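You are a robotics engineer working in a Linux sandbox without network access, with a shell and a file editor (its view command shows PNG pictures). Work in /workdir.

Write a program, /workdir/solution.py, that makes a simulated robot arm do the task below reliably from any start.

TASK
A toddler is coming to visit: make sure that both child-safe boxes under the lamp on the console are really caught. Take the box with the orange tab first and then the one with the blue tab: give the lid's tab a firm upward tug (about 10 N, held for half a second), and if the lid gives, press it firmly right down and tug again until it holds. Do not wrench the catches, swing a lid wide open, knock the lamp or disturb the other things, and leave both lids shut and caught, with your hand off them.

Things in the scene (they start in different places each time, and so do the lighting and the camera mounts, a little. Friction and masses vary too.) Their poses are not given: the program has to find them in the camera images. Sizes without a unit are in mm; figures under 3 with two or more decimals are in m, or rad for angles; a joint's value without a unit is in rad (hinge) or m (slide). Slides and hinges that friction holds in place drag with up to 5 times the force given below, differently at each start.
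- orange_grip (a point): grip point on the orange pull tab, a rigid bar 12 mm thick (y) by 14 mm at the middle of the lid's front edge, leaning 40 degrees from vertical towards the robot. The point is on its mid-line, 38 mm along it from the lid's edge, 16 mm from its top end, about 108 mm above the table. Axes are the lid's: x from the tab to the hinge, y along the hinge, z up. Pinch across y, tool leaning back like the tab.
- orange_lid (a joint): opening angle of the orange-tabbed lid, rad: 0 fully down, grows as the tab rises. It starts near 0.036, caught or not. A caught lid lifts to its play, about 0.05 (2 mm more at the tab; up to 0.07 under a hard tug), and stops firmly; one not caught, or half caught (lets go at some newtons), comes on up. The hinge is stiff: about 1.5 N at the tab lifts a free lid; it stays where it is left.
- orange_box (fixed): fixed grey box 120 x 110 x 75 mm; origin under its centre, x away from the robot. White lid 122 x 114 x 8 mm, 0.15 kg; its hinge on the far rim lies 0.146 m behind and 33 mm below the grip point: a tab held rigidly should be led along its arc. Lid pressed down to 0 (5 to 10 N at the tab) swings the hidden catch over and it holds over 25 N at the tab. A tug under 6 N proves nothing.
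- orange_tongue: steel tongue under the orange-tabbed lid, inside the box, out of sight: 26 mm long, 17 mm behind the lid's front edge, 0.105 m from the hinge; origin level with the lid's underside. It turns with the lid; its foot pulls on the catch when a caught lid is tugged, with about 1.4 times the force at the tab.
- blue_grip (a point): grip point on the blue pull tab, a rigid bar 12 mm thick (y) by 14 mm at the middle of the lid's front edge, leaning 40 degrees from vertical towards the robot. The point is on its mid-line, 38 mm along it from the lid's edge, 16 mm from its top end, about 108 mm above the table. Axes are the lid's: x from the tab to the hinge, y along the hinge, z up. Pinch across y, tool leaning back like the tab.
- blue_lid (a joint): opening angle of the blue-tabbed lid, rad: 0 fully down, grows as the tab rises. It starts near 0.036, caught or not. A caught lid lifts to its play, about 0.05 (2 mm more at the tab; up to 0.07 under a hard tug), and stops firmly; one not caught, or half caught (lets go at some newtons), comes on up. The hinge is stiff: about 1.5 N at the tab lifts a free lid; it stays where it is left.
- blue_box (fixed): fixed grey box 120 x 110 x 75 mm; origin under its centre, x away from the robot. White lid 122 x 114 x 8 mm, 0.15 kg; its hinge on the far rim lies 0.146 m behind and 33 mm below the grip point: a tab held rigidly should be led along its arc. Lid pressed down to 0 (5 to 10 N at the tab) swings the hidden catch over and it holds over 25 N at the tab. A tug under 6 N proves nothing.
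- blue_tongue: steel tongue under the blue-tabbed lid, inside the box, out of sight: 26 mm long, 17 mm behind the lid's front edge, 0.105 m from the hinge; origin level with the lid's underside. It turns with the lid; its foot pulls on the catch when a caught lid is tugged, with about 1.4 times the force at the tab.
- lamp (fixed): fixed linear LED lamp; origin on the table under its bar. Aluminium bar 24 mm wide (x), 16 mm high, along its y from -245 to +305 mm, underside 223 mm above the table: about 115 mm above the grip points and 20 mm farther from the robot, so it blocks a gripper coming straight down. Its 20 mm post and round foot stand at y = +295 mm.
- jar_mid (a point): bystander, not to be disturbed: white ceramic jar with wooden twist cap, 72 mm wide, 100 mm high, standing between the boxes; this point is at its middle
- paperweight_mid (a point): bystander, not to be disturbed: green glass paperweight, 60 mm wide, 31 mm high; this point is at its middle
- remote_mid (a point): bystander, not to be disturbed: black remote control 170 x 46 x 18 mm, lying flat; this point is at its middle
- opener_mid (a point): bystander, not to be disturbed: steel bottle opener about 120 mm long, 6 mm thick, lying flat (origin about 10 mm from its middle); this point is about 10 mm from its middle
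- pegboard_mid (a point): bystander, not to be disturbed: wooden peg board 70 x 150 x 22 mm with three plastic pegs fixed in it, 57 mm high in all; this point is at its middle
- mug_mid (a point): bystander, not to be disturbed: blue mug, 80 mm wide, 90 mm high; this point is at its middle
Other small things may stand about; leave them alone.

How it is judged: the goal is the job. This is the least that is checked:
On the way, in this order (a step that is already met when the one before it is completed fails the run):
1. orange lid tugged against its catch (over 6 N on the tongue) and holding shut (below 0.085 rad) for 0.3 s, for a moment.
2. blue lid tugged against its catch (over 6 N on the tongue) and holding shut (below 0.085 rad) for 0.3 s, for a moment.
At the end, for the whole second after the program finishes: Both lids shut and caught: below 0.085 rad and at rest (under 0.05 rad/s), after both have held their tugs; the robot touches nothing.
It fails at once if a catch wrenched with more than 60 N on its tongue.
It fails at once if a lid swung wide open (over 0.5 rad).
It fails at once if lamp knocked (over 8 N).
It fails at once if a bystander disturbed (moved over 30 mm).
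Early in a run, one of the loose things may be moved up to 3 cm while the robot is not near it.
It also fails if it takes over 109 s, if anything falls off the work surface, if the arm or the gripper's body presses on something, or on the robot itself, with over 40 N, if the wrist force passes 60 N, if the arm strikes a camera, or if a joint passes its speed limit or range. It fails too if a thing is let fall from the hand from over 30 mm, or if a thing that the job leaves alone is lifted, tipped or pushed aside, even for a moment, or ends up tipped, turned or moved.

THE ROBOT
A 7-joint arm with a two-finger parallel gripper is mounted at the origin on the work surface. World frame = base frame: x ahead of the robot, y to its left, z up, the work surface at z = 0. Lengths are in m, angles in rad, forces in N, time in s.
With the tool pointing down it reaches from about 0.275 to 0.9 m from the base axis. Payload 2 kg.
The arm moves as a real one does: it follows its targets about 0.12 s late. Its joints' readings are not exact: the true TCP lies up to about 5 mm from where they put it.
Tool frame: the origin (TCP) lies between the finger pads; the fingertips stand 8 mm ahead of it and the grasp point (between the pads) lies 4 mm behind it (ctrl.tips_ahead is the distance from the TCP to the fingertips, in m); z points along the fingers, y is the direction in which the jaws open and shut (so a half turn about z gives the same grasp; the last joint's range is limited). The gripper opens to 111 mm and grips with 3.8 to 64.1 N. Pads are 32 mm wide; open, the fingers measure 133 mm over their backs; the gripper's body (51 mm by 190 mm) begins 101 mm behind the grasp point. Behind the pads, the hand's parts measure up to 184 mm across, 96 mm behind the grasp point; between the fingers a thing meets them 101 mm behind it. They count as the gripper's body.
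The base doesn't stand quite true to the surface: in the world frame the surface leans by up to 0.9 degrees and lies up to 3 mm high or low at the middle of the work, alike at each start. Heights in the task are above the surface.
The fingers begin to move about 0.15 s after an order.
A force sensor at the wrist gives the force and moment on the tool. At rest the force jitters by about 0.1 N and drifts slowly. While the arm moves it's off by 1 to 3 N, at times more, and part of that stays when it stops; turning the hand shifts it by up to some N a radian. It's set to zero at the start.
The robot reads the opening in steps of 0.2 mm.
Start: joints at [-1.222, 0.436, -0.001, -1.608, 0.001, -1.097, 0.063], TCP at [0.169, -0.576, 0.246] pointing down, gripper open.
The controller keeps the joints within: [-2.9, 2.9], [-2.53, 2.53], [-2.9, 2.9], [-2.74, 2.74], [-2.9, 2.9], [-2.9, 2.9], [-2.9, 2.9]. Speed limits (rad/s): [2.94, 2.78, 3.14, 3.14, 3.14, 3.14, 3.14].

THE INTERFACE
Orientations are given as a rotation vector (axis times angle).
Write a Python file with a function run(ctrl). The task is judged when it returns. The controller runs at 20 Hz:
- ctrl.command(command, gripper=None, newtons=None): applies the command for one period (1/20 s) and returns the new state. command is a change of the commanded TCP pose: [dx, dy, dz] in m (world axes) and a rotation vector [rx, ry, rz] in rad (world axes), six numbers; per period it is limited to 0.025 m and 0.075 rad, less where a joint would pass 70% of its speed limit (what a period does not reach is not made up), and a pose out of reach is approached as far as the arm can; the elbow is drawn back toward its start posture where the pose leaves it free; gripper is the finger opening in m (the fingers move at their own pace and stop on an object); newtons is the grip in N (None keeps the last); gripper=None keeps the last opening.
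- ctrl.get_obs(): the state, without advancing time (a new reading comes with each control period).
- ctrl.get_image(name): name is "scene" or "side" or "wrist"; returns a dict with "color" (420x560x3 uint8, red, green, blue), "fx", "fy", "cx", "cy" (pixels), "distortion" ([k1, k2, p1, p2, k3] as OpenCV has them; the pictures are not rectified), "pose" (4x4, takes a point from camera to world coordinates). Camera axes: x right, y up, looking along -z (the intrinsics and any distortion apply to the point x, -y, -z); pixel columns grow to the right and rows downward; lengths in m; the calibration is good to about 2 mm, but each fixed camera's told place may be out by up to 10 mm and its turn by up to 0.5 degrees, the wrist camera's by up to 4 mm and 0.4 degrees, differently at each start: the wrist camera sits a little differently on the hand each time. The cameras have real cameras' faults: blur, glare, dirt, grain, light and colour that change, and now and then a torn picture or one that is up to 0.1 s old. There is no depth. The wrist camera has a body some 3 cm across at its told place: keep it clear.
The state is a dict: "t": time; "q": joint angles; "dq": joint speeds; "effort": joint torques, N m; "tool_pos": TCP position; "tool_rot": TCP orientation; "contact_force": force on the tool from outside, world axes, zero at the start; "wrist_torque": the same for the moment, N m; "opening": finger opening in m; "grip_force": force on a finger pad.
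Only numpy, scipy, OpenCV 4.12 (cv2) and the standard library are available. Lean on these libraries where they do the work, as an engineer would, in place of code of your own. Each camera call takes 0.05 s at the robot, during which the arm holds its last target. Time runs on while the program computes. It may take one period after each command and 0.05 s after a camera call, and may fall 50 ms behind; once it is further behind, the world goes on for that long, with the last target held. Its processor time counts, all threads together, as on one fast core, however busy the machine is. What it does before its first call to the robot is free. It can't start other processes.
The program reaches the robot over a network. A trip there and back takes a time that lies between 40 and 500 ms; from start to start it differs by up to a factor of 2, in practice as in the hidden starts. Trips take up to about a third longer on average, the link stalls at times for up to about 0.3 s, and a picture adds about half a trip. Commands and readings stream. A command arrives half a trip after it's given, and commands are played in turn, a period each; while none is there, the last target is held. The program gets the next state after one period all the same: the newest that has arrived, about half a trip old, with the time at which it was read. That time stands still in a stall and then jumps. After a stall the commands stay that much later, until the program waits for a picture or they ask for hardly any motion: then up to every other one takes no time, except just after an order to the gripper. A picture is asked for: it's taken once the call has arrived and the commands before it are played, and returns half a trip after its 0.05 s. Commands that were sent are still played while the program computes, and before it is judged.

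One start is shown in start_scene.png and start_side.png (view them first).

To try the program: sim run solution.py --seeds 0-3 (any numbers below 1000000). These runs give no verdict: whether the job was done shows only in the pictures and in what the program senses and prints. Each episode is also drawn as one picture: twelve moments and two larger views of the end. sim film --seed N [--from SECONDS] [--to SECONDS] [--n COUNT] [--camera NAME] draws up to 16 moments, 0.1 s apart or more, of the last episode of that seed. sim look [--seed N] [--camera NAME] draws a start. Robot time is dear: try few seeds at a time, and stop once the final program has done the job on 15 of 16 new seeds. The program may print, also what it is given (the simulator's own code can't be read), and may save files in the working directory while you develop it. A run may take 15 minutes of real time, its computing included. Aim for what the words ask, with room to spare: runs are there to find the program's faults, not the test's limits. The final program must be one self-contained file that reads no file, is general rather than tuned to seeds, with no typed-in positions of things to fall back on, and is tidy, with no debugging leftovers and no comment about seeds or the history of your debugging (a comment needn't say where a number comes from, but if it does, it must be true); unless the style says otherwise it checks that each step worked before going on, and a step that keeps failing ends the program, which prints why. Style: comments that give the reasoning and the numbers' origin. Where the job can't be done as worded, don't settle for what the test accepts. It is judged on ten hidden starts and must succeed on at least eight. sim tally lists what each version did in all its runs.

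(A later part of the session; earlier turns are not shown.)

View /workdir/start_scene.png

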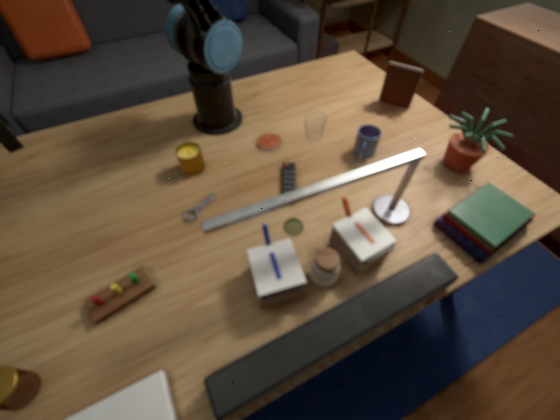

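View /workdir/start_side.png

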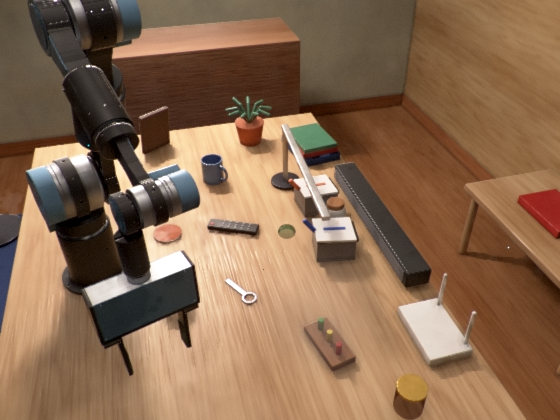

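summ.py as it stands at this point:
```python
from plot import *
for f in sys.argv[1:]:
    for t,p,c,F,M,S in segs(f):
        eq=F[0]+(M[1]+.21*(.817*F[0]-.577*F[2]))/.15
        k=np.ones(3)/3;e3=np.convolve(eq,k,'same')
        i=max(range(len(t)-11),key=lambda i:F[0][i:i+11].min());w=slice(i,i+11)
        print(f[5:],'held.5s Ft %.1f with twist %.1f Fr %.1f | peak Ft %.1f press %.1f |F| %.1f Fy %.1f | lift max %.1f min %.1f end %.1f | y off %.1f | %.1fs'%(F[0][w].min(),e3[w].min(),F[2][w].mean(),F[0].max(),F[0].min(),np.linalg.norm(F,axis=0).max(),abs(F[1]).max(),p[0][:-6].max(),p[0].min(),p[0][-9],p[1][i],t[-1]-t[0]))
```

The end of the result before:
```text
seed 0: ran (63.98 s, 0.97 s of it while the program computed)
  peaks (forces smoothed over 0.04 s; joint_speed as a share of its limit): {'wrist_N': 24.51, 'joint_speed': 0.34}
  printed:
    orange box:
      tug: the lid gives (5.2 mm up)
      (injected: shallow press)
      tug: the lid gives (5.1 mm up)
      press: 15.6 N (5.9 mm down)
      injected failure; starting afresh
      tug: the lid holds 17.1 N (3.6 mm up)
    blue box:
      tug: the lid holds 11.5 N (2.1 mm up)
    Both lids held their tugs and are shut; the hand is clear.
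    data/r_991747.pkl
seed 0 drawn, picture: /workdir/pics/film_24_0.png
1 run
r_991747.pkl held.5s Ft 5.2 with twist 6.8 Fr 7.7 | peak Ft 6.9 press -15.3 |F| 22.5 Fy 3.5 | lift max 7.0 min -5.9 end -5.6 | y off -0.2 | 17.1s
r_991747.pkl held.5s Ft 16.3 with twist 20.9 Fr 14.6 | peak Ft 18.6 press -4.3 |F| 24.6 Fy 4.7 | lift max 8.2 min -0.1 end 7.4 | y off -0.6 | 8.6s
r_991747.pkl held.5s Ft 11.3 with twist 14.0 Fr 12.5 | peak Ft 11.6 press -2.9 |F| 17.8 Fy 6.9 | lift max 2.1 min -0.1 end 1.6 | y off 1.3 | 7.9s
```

```bash
cd /workdir; md5sum solution.py; sim run solution.py --seeds 100-103 | tee final1.txt
```

```text
e2154afd16ac877450414d9c7164e8e8  solution.py
seed 100: ran (49.23 s, 0.88 s of it while the program computed)
  peaks (forces smoothed over 0.04 s; joint_speed as a share of its limit): {'wrist_N': 28.26, 'joint_speed': 0.21}
  printed:
    orange box:
      tug: the lid gives (5.1 mm up)
      press: 19.8 N (5.8 mm down)
      tug: the lid holds 11.3 N (3.1 mm up)
    blue box:
      tug: the lid holds 13.3 N (2.5 mm up)
    Both lids held their tugs and are shut; the hand is clear.
seed 101: ran (59.58 s, 0.88 s of it while the program computed)
  peaks (forces smoothed over 0.04 s; joint_speed as a share of its limit): {'wrist_N': 20.79, 'joint_speed': 0.2}
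  printed:
    orange box:
      tug: the lid gives (5.3 mm up)
      press: 11.8 N (5.7 mm down)
      tug: the lid holds 14.4 N (2.8 mm up)
    blue box:
      tug: the lid gives (5.2 mm up)
      press: 11.1 N (5.7 mm down)
      tug: the lid holds 13.3 N (2.8 mm up)
    Both lids held their tugs and are shut; the hand is clear.
seed 102: ran (37.63 s, 0.98 s of it while the program computed)
  peaks (forces smoothed over 0.04 s; joint_speed as a share of its limit): {'wrist_N': 19.12, 'joint_speed': 0.3}
  printed:
    orange box:
      tug: the lid holds 12.7 N (2.2 mm up)
    blue box:
      tug: the lid holds 12.4 N (2.3 mm up)
    Both lids held their tugs and are shut; the hand is clear.
seed 103: ran (39.85 s, 0.97 s of it while the program computed)
  peaks (forces smoothed over 0.04 s; joint_speed as a share of its limit): {'wrist_N': 23.11, 'joint_speed': 0.25}
  printed:
    orange box:
      tug: the lid holds 13.8 N (2.2 mm up)
    blue box:
      tug: the lid holds 14.3 N (2.4 mm up)
    Both lids held their tugs and are shut; the hand is clear.
seed 100 drawn, picture: /workdir/pics/film_28_100.png
seed 101 drawn, picture: /workdir/pics/film_28_101.png
seed 102 drawn, picture: /workdir/pics/film_28_102.png
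seed 103 drawn, picture: /workdir/pics/film_28_103.png
4 run
```

View /workdir/pics/film_28_101.png

```bash
cd /workdir; sim film --seed 100 --from 2 --to 26 --n 12 --camera side | tee out.txt; cp $(grep -o '/workdir/pics/.*png' out.txt) v.png
```

View /workdir/v.png

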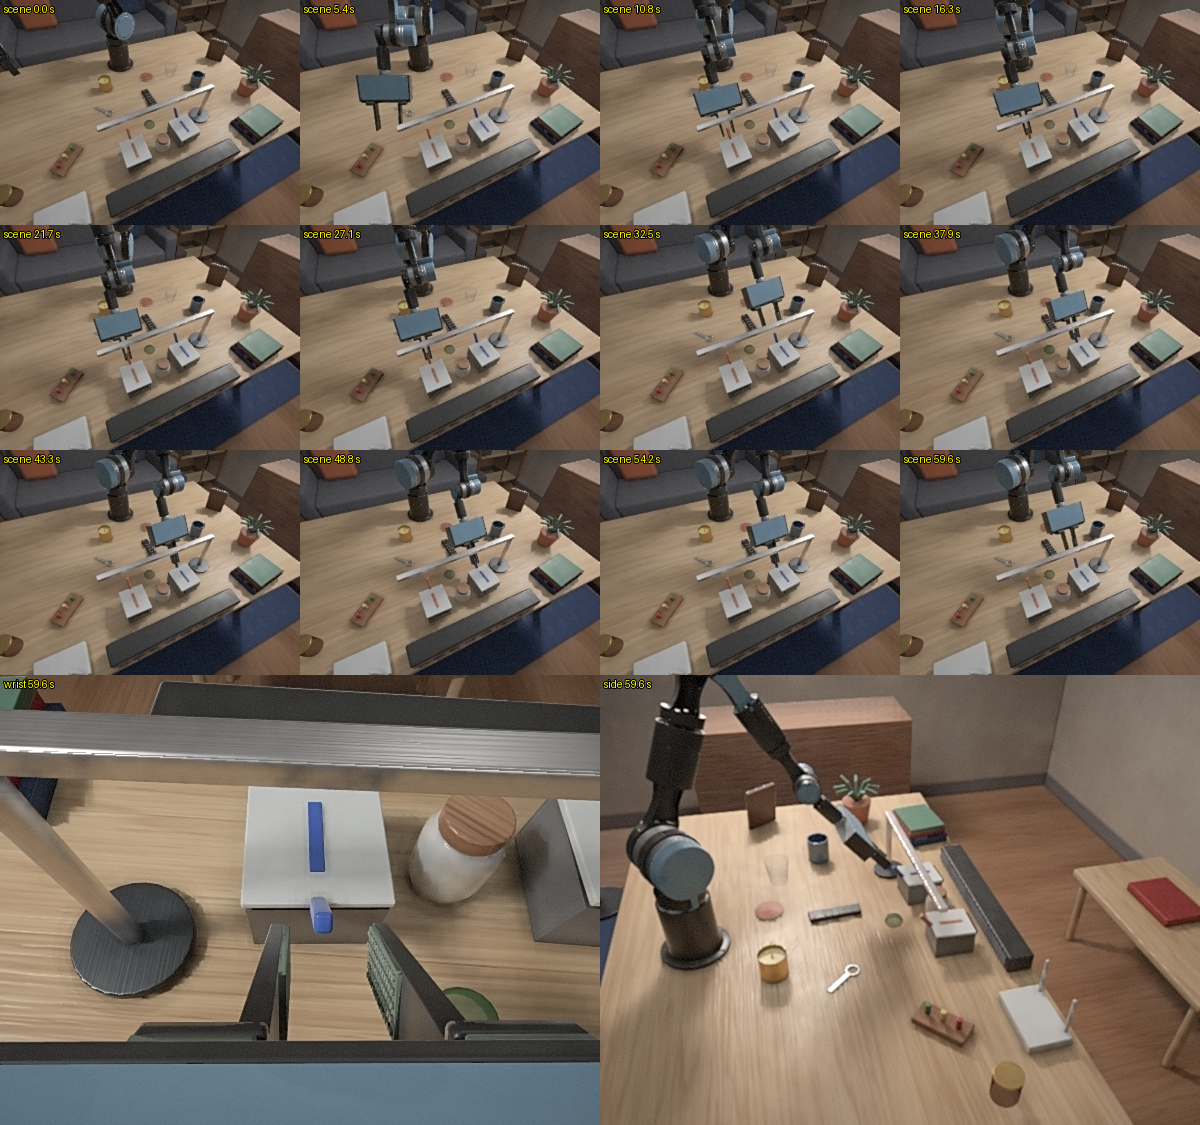

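```text
picture: /workdir/pics/part_0_100.png
```

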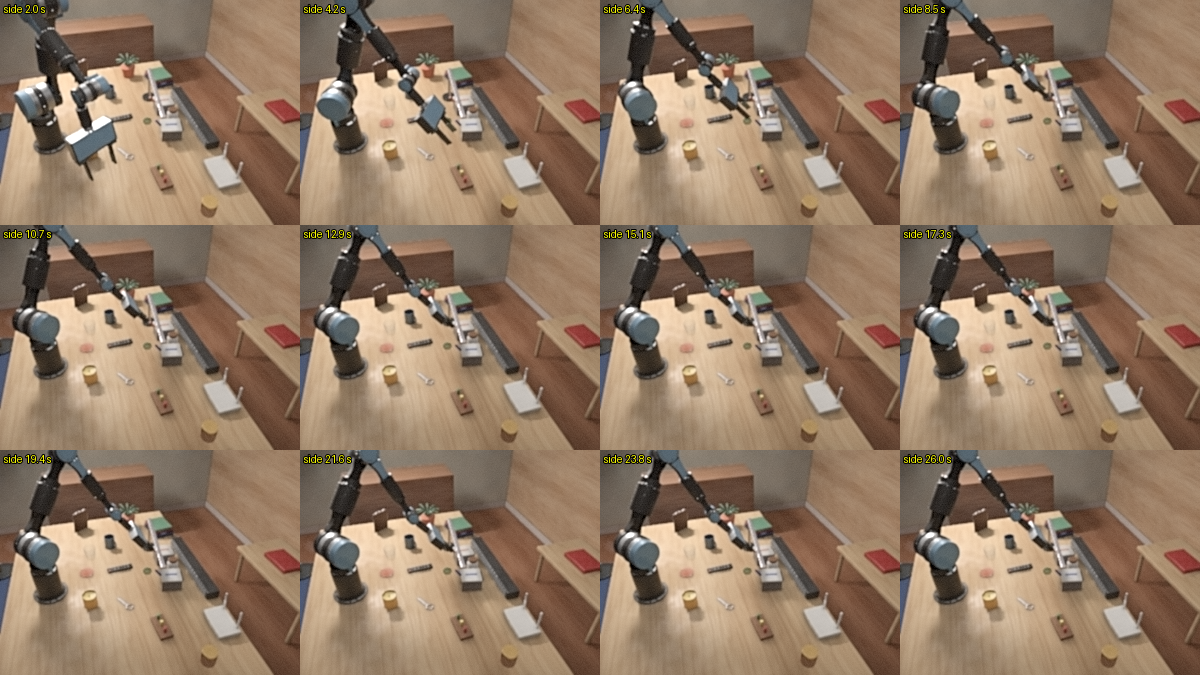

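```bash
cd /workdir; cat solution.py logwrap.py > dev.py; sim run dev.py --seeds 100 > out.txt; F=$(grep -o 'data/r_.*pkl' out.txt); python3 summ.py $F; python3 plot.py $F; python3 - $F <<'E'
import pickle,sys,numpy as np
np.set_printoptions(precision=3, suppress=True,linewidth=220)
for o in pickle.load(open(sys.argv[1],'rb'))['log'][160:560:25]: print('%.1f'%o['t'],o['q'])
E
```

View /workdir/v.png

```text
r_1024746.pkl held.5s Ft 11.2 with twist 12.2 Fr 13.3 | peak Ft 13.0 press -19.9 |F| 28.1 Fy 5.0 | lift max 6.8 min -5.9 end 2.2 | y off 0.1 | 16.4s
r_1024746.pkl held.5s Ft 13.1 with twist 14.9 Fr 14.7 | peak Ft 13.6 press -3.5 |F| 20.1 Fy 6.3 | lift max 2.5 min -0.0 end 2.1 | y off 0.6 | 7.3s
8.8 [ 0.832  0.596 -0.538 -2.071  0.38   0.089  0.129]
10.7 [ 0.761  0.565 -0.485 -2.104  0.293  0.122  0.157]
12.0 [ 0.633  0.664 -0.371 -2.056  0.265  0.197  0.162]
13.2 [ 0.627  0.667 -0.365 -2.053  0.273  0.199  0.151]
14.5 [ 0.625  0.666 -0.363 -2.052  0.278  0.198  0.145]
15.7 [ 0.625  0.666 -0.362 -2.052  0.282  0.197  0.141]
17.0 [ 0.623  0.659 -0.366 -2.037  0.275  0.159  0.142]
18.2 [ 0.621  0.651 -0.371 -2.02   0.263  0.114  0.147]
19.5 [ 0.625  0.657 -0.37  -2.036  0.261  0.154  0.154]
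20.7 [ 0.629  0.672 -0.361 -2.064  0.281  0.23   0.149]
22.0 [ 0.626  0.682 -0.35  -2.081  0.297  0.278  0.138]
23.2 [ 0.624  0.678 -0.349 -2.075  0.304  0.262  0.13 ]
24.5 [ 0.622  0.664 -0.359 -2.049  0.292  0.191  0.128]
25.7 [ 0.623  0.66  -0.364 -2.04   0.283  0.168  0.134]
27.0 [ 0.623  0.658 -0.367 -2.034  0.274  0.149  0.142]
28.2 [ 0.623  0.658 -0.368 -2.034  0.27   0.148  0.147]
```

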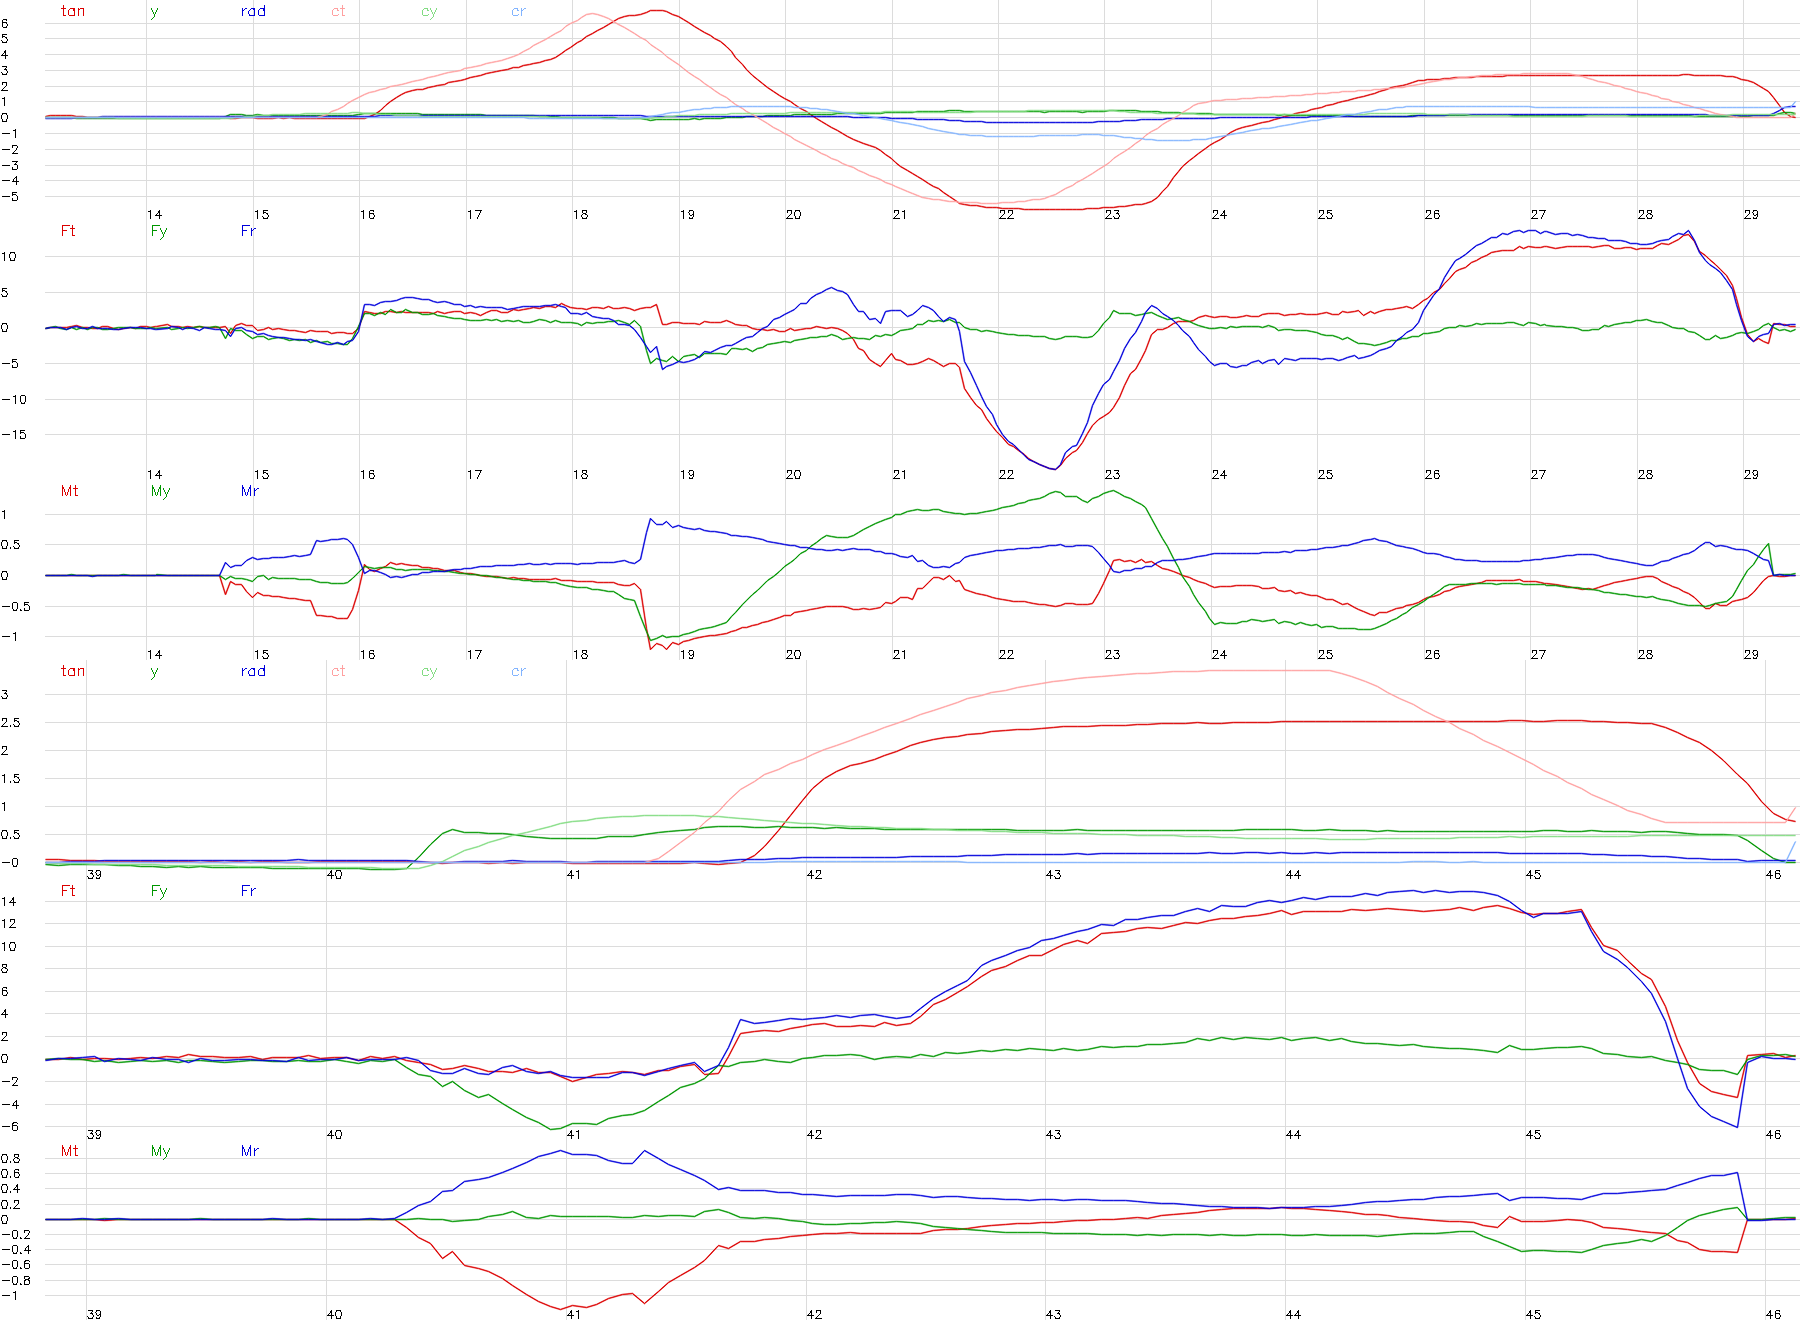

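```bash
cd /workdir; md5sum solution.py; sim run solution.py --seeds 104-109 | tee final2.txt
```

```text
e2154afd16ac877450414d9c7164e8e8  solution.py
seed 104: ran (59.54 s, 0.87 s of it while the program computed)
  peaks (forces smoothed over 0.04 s; joint_speed as a share of its limit): {'wrist_N': 25.21, 'joint_speed': 0.23}
  printed:
    orange box:
      tug: the lid gives (5.2 mm up)
      press: 17.2 N (6.0 mm down)
      tug: the lid holds 12.0 N (3.1 mm up)
    blue box:
      tug: the lid gives (5.2 mm up)
      press: 11.7 N (5.2 mm down)
      tug: the lid holds 15.3 N (2.9 mm up)
    Both lids held their tugs and are shut; the hand is clear.
seed 105: ran (48.47 s, 0.86 s of it while the program computed)
  peaks (forces smoothed over 0.04 s; joint_speed as a share of its limit): {'wrist_N': 21.46, 'joint_speed': 0.27}
  printed:
    orange box:
      tug: the lid gives (5.3 mm up)
      press: 12.3 N (5.5 mm down)
      tug: the lid holds 14.8 N (2.8 mm up)
    blue box:
      tug: the lid holds 12.0 N (2.4 mm up)
    Both lids held their tugs and are shut; the hand is clear.
seed 106: ran (47.65 s, 0.95 s of it while the program computed)
  peaks (forces smoothed over 0.04 s; joint_speed as a share of its limit): {'wrist_N': 24.24, 'joint_speed': 0.23}
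  printed:
    orange box:
      tug: the lid gives (5.3 mm up)
      press: 16.2 N (5.4 mm down)
      tug: the lid holds 14.0 N (3.0 mm up)
    blue box:
      tug: the lid holds 11.9 N (2.0 mm up)
    Both lids held their tugs and are shut; the hand is clear.
seed 107: ran (46.78 s, 0.88 s of it while the program computed)
  peaks (forces smoothed over 0.04 s; joint_speed as a share of its limit): {'wrist_N': 28.57, 'joint_speed': 0.38}
  printed:
    orange box:
      tug: the lid gives (5.2 mm up)
      press: 16.5 N (5.5 mm down)
      tug: the lid holds 13.2 N (2.7 mm up)
    blue box:
      tug: the lid holds 13.7 N (2.3 mm up)
    Both lids held their tugs and are shut; the hand is clear.
seed 108: ran (57.95 s, 0.97 s of it while the program computed)
  peaks (forces smoothed over 0.04 s; joint_speed as a share of its limit): {'wrist_N': 25.31, 'joint_speed': 0.31}
  printed:
    orange box:
      tug: the lid gives (5.3 mm up)
      press: 11.8 N (5.6 mm down)
      tug: the lid holds 13.2 N (2.7 mm up)
    blue box:
      tug: the lid gives (5.3 mm up)
      press: 18.1 N (5.6 mm down)
      tug: the lid holds 13.5 N (2.9 mm up)
    Both lids held their tugs and are shut; the hand is clear.
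seed 109: ran (48.81 s, 0.88 s of it while the program computed)
  peaks (forces smoothed over 0.04 s; joint_speed as a share of its limit): {'wrist_N': 22.8, 'joint_speed': 0.23}
  printed:
    orange box:
      tug: the lid gives (5.3 mm up)
      press: 15.1 N (5.9 mm down)
      tug: the lid holds 11.8 N (2.9 mm up)
    blue box:
      tug: the lid holds 14.7 N (2.4 mm up)
    Both lids held their tugs and are shut; the hand is clear.
seed 104 drawn, picture: /workdir/pics/film_35_104.png
seed 105 drawn, picture: /workdir/pics/film_35_105.png
seed 106 drawn, picture: /workdir/pics/film_35_106.png
seed 107 drawn, picture: /workdir/pics/film_35_107.png
seed 108 drawn, picture: /workdir/pics/film_35_108.png
seed 109 drawn, picture: /workdir/pics/film_35_109.png
6 run
```

```bash
cd /workdir; sim run solution.py --seeds 110-115 | tee final3.txt; md5sum solution.py; sim tally
python3 - <<'E'
import re,cv2,numpy as np
fs=re.findall(r'/workdir/pics/\S+png',''.join(open('final%d.txt'%i).read() for i in(1,2,3)));T=[]
for f in fs:
    im=cv2.imread(f);t=np.hstack([im[:225,:300],im[450:675,900:],cv2.resize(im[675:,:600],(300,225),interpolation=cv2.INTER_AREA)])
    cv2.putText(t,f[-7:-4],(4,218),0,.6,(0,255,255),2);T.append(t)
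cv2.imwrite('v.png',np.vstack([np.hstack(T[i:i+2]) for i in range(0,16,2)]))
E
```

View /workdir/v.png

```text
seed 110: ran (49.85 s, 0.89 s of it while the program computed)
  peaks (forces smoothed over 0.04 s; joint_speed as a share of its limit): {'wrist_N': 23.91, 'joint_speed': 0.22}
  printed:
    orange box:
      tug: the lid gives (5.3 mm up)
      press: 12.6 N (5.6 mm down)
      tug: the lid holds 14.9 N (3.0 mm up)
    blue box:
      tug: the lid holds 12.7 N (2.0 mm up)
    Both lids held their tugs and are shut; the hand is clear.
seed 111: ran (47.72 s, 0.88 s of it while the program computed)
  peaks (forces smoothed over 0.04 s; joint_speed as a share of its limit): {'wrist_N': 24.36, 'joint_speed': 0.21}
  printed:
    orange box:
      tug: the lid holds 14.7 N (2.5 mm up)
    blue box:
      tug: the lid gives (5.3 mm up)
      press: 13.7 N (5.6 mm down)
      tug: the lid holds 14.6 N (2.9 mm up)
    Both lids held their tugs and are shut; the hand is clear.
seed 112: ran (49.11 s, 0.81 s of it while the program computed)
  peaks (forces smoothed over 0.04 s; joint_speed as a share of its limit): {'wrist_N': 18.71, 'joint_speed': 0.27}
  printed:
    orange box:
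      tug: the lid holds 12.4 N (2.2 mm up)
    blue box:
      tug: the lid gives (5.2 mm up)
      press: 11.8 N (5.4 mm down)
      tug: the lid holds 13.1 N (2.8 mm up)
    Both lids held their tugs and are shut; the hand is clear.
seed 113: ran (55.9 s, 0.88 s of it while the program computed)
  peaks (forces smoothed over 0.04 s; joint_speed as a share of its limit): {'wrist_N': 22.03, 'joint_speed': 0.22}
  printed:
    orange box:
      tug: the lid gives (5.1 mm up)
      press: 11.9 N (5.6 mm down)
      tug: the lid holds 12.1 N (2.6 mm up)
    blue box:
      tug: the lid gives (5.1 mm up)
      press: 13.0 N (5.7 mm down)
      tug: the lid holds 15.3 N (2.7 mm up)
    Both lids held their tugs and are shut; the hand is clear.
seed 114: ran (59.52 s, 0.73 s of it while the program computed)
  peaks (forces smoothed over 0.04 s; joint_speed as a share of its limit): {'wrist_N': 20.18, 'joint_speed': 0.19}
  printed:
    orange box:
      tug: the lid gives (5.2 mm up)
      press: 12.6 N (5.7 mm down)
      tug: the lid holds 14.7 N (2.7 mm up)
    blue box:
      tug: the lid gives (5.2 mm up)
      press: 11.7 N (5.6 mm down)
      tug: the lid holds 15.1 N (2.6 mm up)
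    Both lids held their tugs and are shut; the hand is clear.
seed 115: ran (46.16 s, 0.88 s of it while the program computed)
  peaks (forces smoothed over 0.04 s; joint_speed as a share of its limit): {'wrist_N': 22.55, 'joint_speed': 0.29}
  printed:
    orange box:
      tug: the lid holds 14.1 N (2.2 mm up)
    blue box:
      tug: the lid gives (5.1 mm up)
      press: 13.9 N (5.4 mm down)
      tug: the lid holds 14.3 N (2.7 mm up)
    Both lids held their tugs and are shut; the hand is clear.
seed 110 drawn, picture: /workdir/pics/film_41_110.png
seed 111 drawn, picture: /workdir/pics/film_41_111.png
seed 112 drawn, picture: /workdir/pics/film_41_112.png
seed 113 drawn, picture: /workdir/pics/film_41_113.png
seed 114 drawn, picture: /workdir/pics/film_41_114.png
seed 115 drawn, picture: /workdir/pics/film_41_115.png
6 run
e2154afd16ac877450414d9c7164e8e8  solution.py
version 1, probe0.py: 6 runs, on seeds 0-5; peak wrist force 0 N, highest fall 0 mm, largest shift of a thing to be left alone 0 mm
version 2, probe1.py: 3 runs, on seeds 0-2; peak wrist force 2 N, highest fall 0 mm, largest shift of a thing to be left alone 0 mm
version 3, probe2.py: 2 runs, on seeds 0-1; peak wrist force 43 N, highest fall 0 mm, largest shift of a thing to be left alone 0 mm
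version 4, dev.py: 2 runs, on seeds 1-2; peak wrist force 25 N, highest fall 0 mm, largest shift of a thing to be left alone 0 mm
version 5, dev.py: 2 runs, on seeds 1-2; peak wrist force 23 N, highest fall 0 mm, largest shift of a thing to be left alone 0 mm
version 6, dev.py: 2 runs, on seeds 2-3; peak wrist force 34 N, highest fall 0 mm, largest shift of a thing to be left alone 0 mm
version 7, dev.py: 2 runs, on seeds 2-3; peak wrist force 24 N, highest fall 0 mm, largest shift of a thing to be left alone 0 mm
version 8, dev.py: 3 runs, on seeds 3-5; peak wrist force 22 N, highest fall 0 mm, largest shift of a thing to be left alone 0 mm
version 9, dev_inject.py: 1 runs, on seeds 0; peak wrist force 37 N, highest fall 0 mm, largest shift of a thing to be left alone 0 mm
version 10, dev_inject.py: 1 runs, on seeds 0; peak wrist force 24 N, highest fall 0 mm, largest shift of a thing to be left alone 0 mm
version 11, solution.py as it stands: 16 runs, on seeds 100-115; peak wrist force 29 N, highest fall 0 mm, largest shift of a thing to be left alone 0 mm
version 12, dev.py: 1 runs, on seeds 100; peak wrist force 28 N, highest fall 0 mm, largest shift of a thing to be left alone 0 mm
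```

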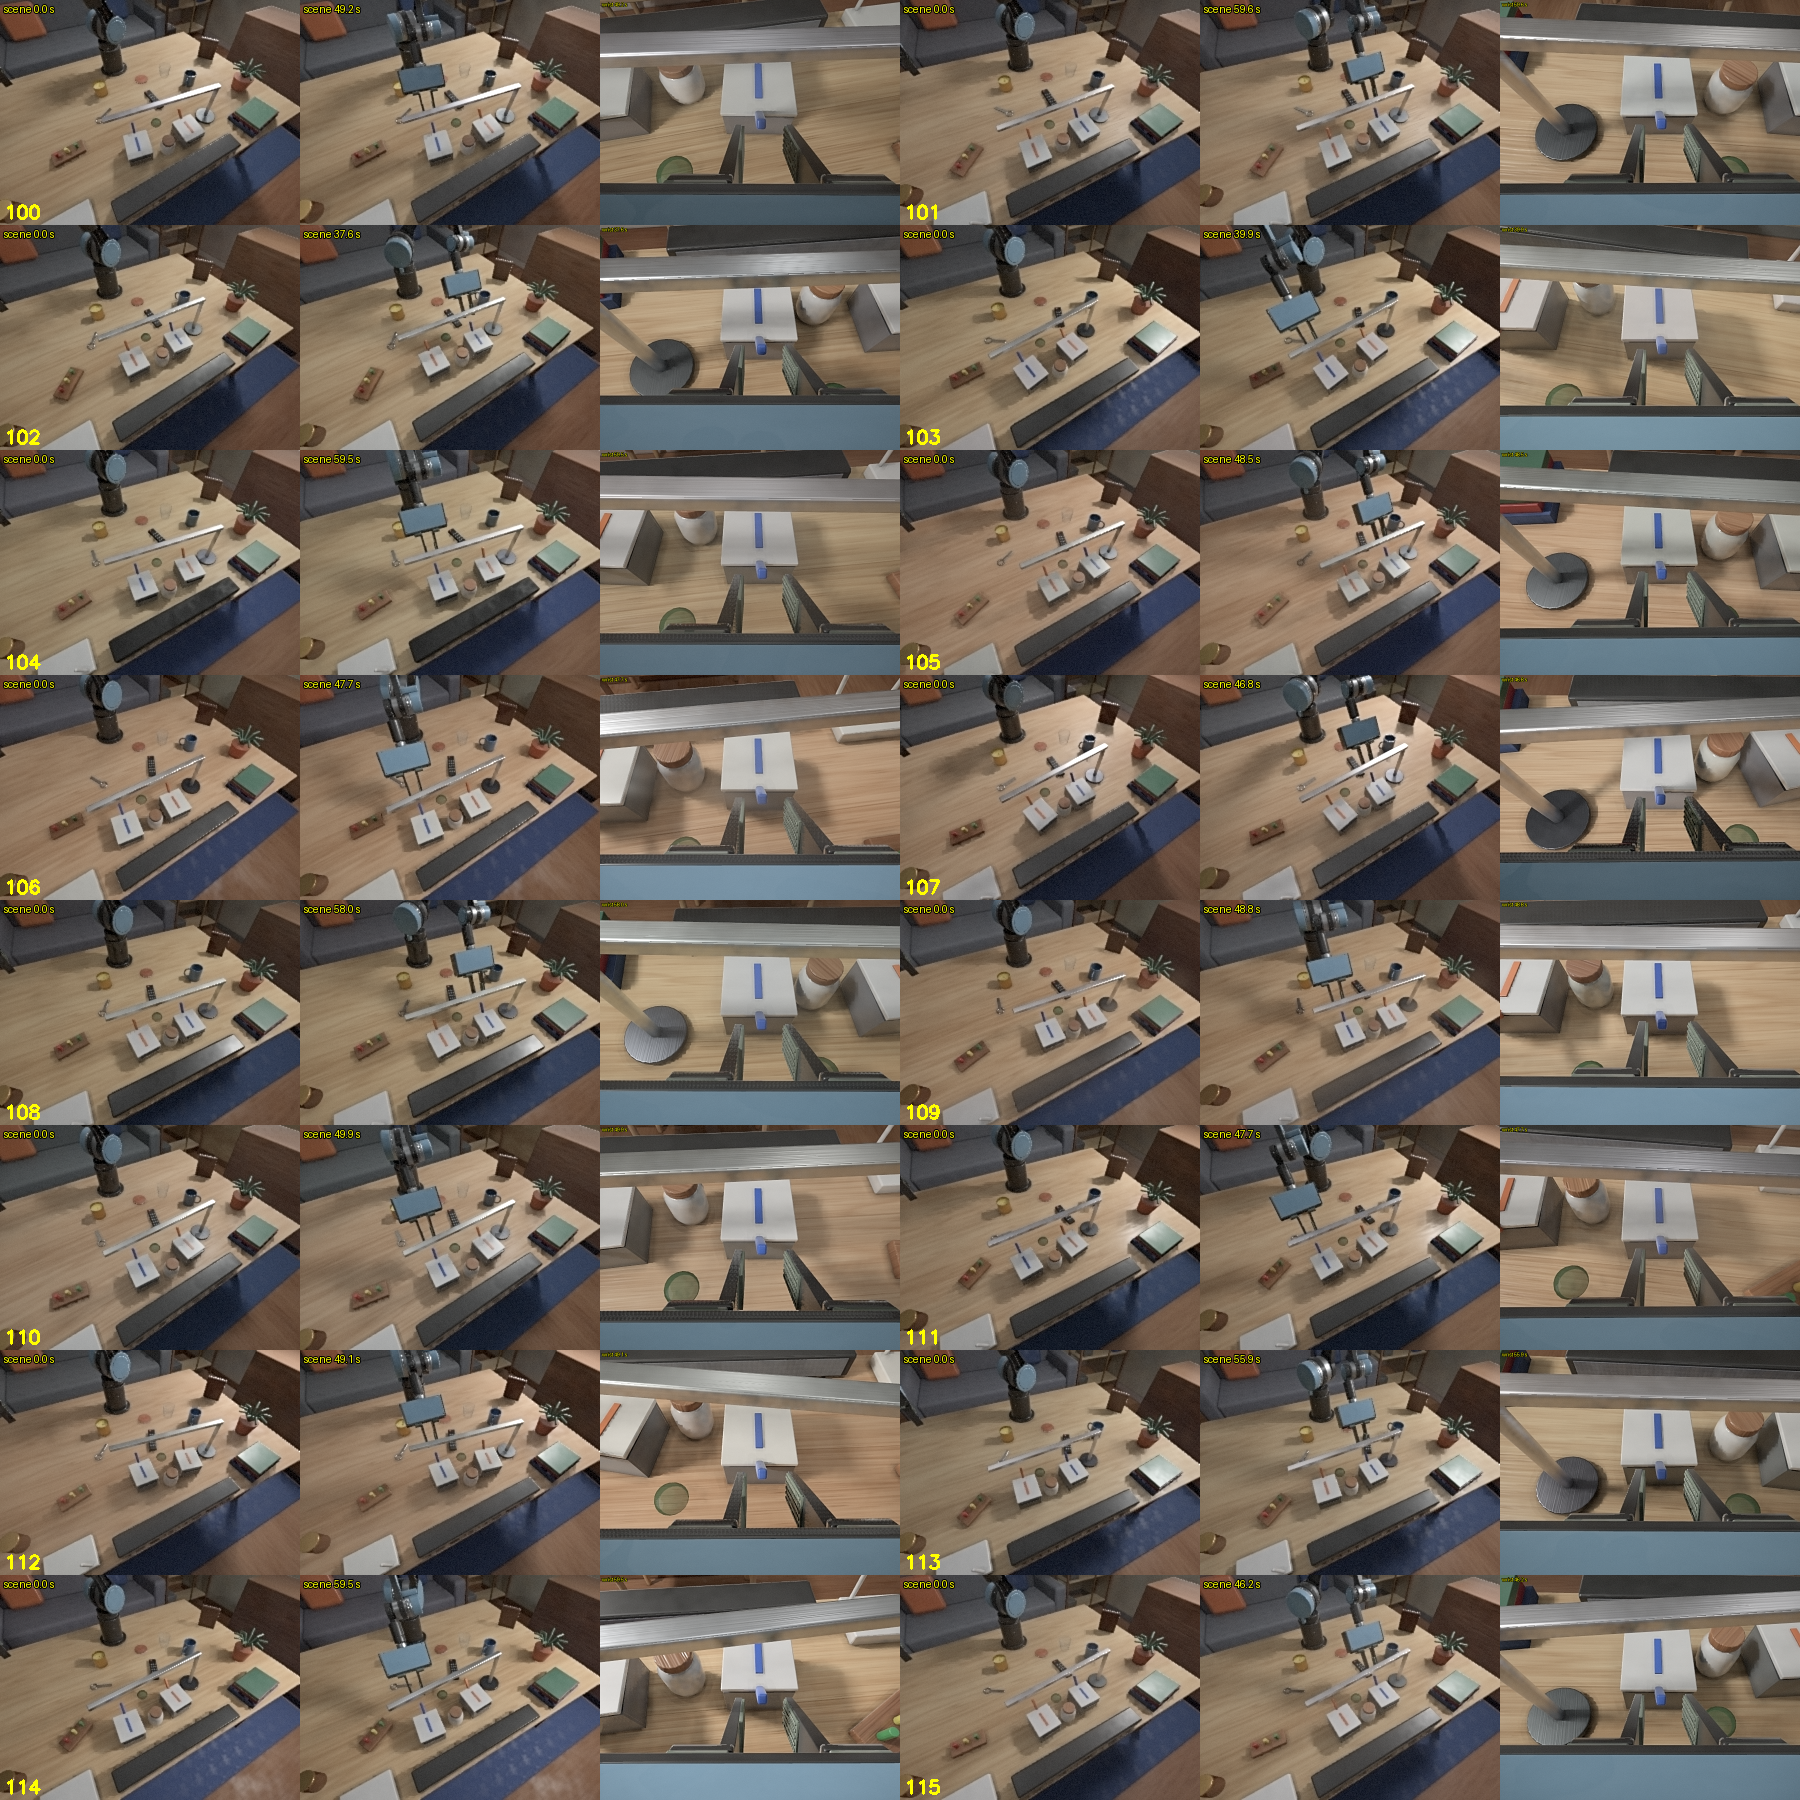

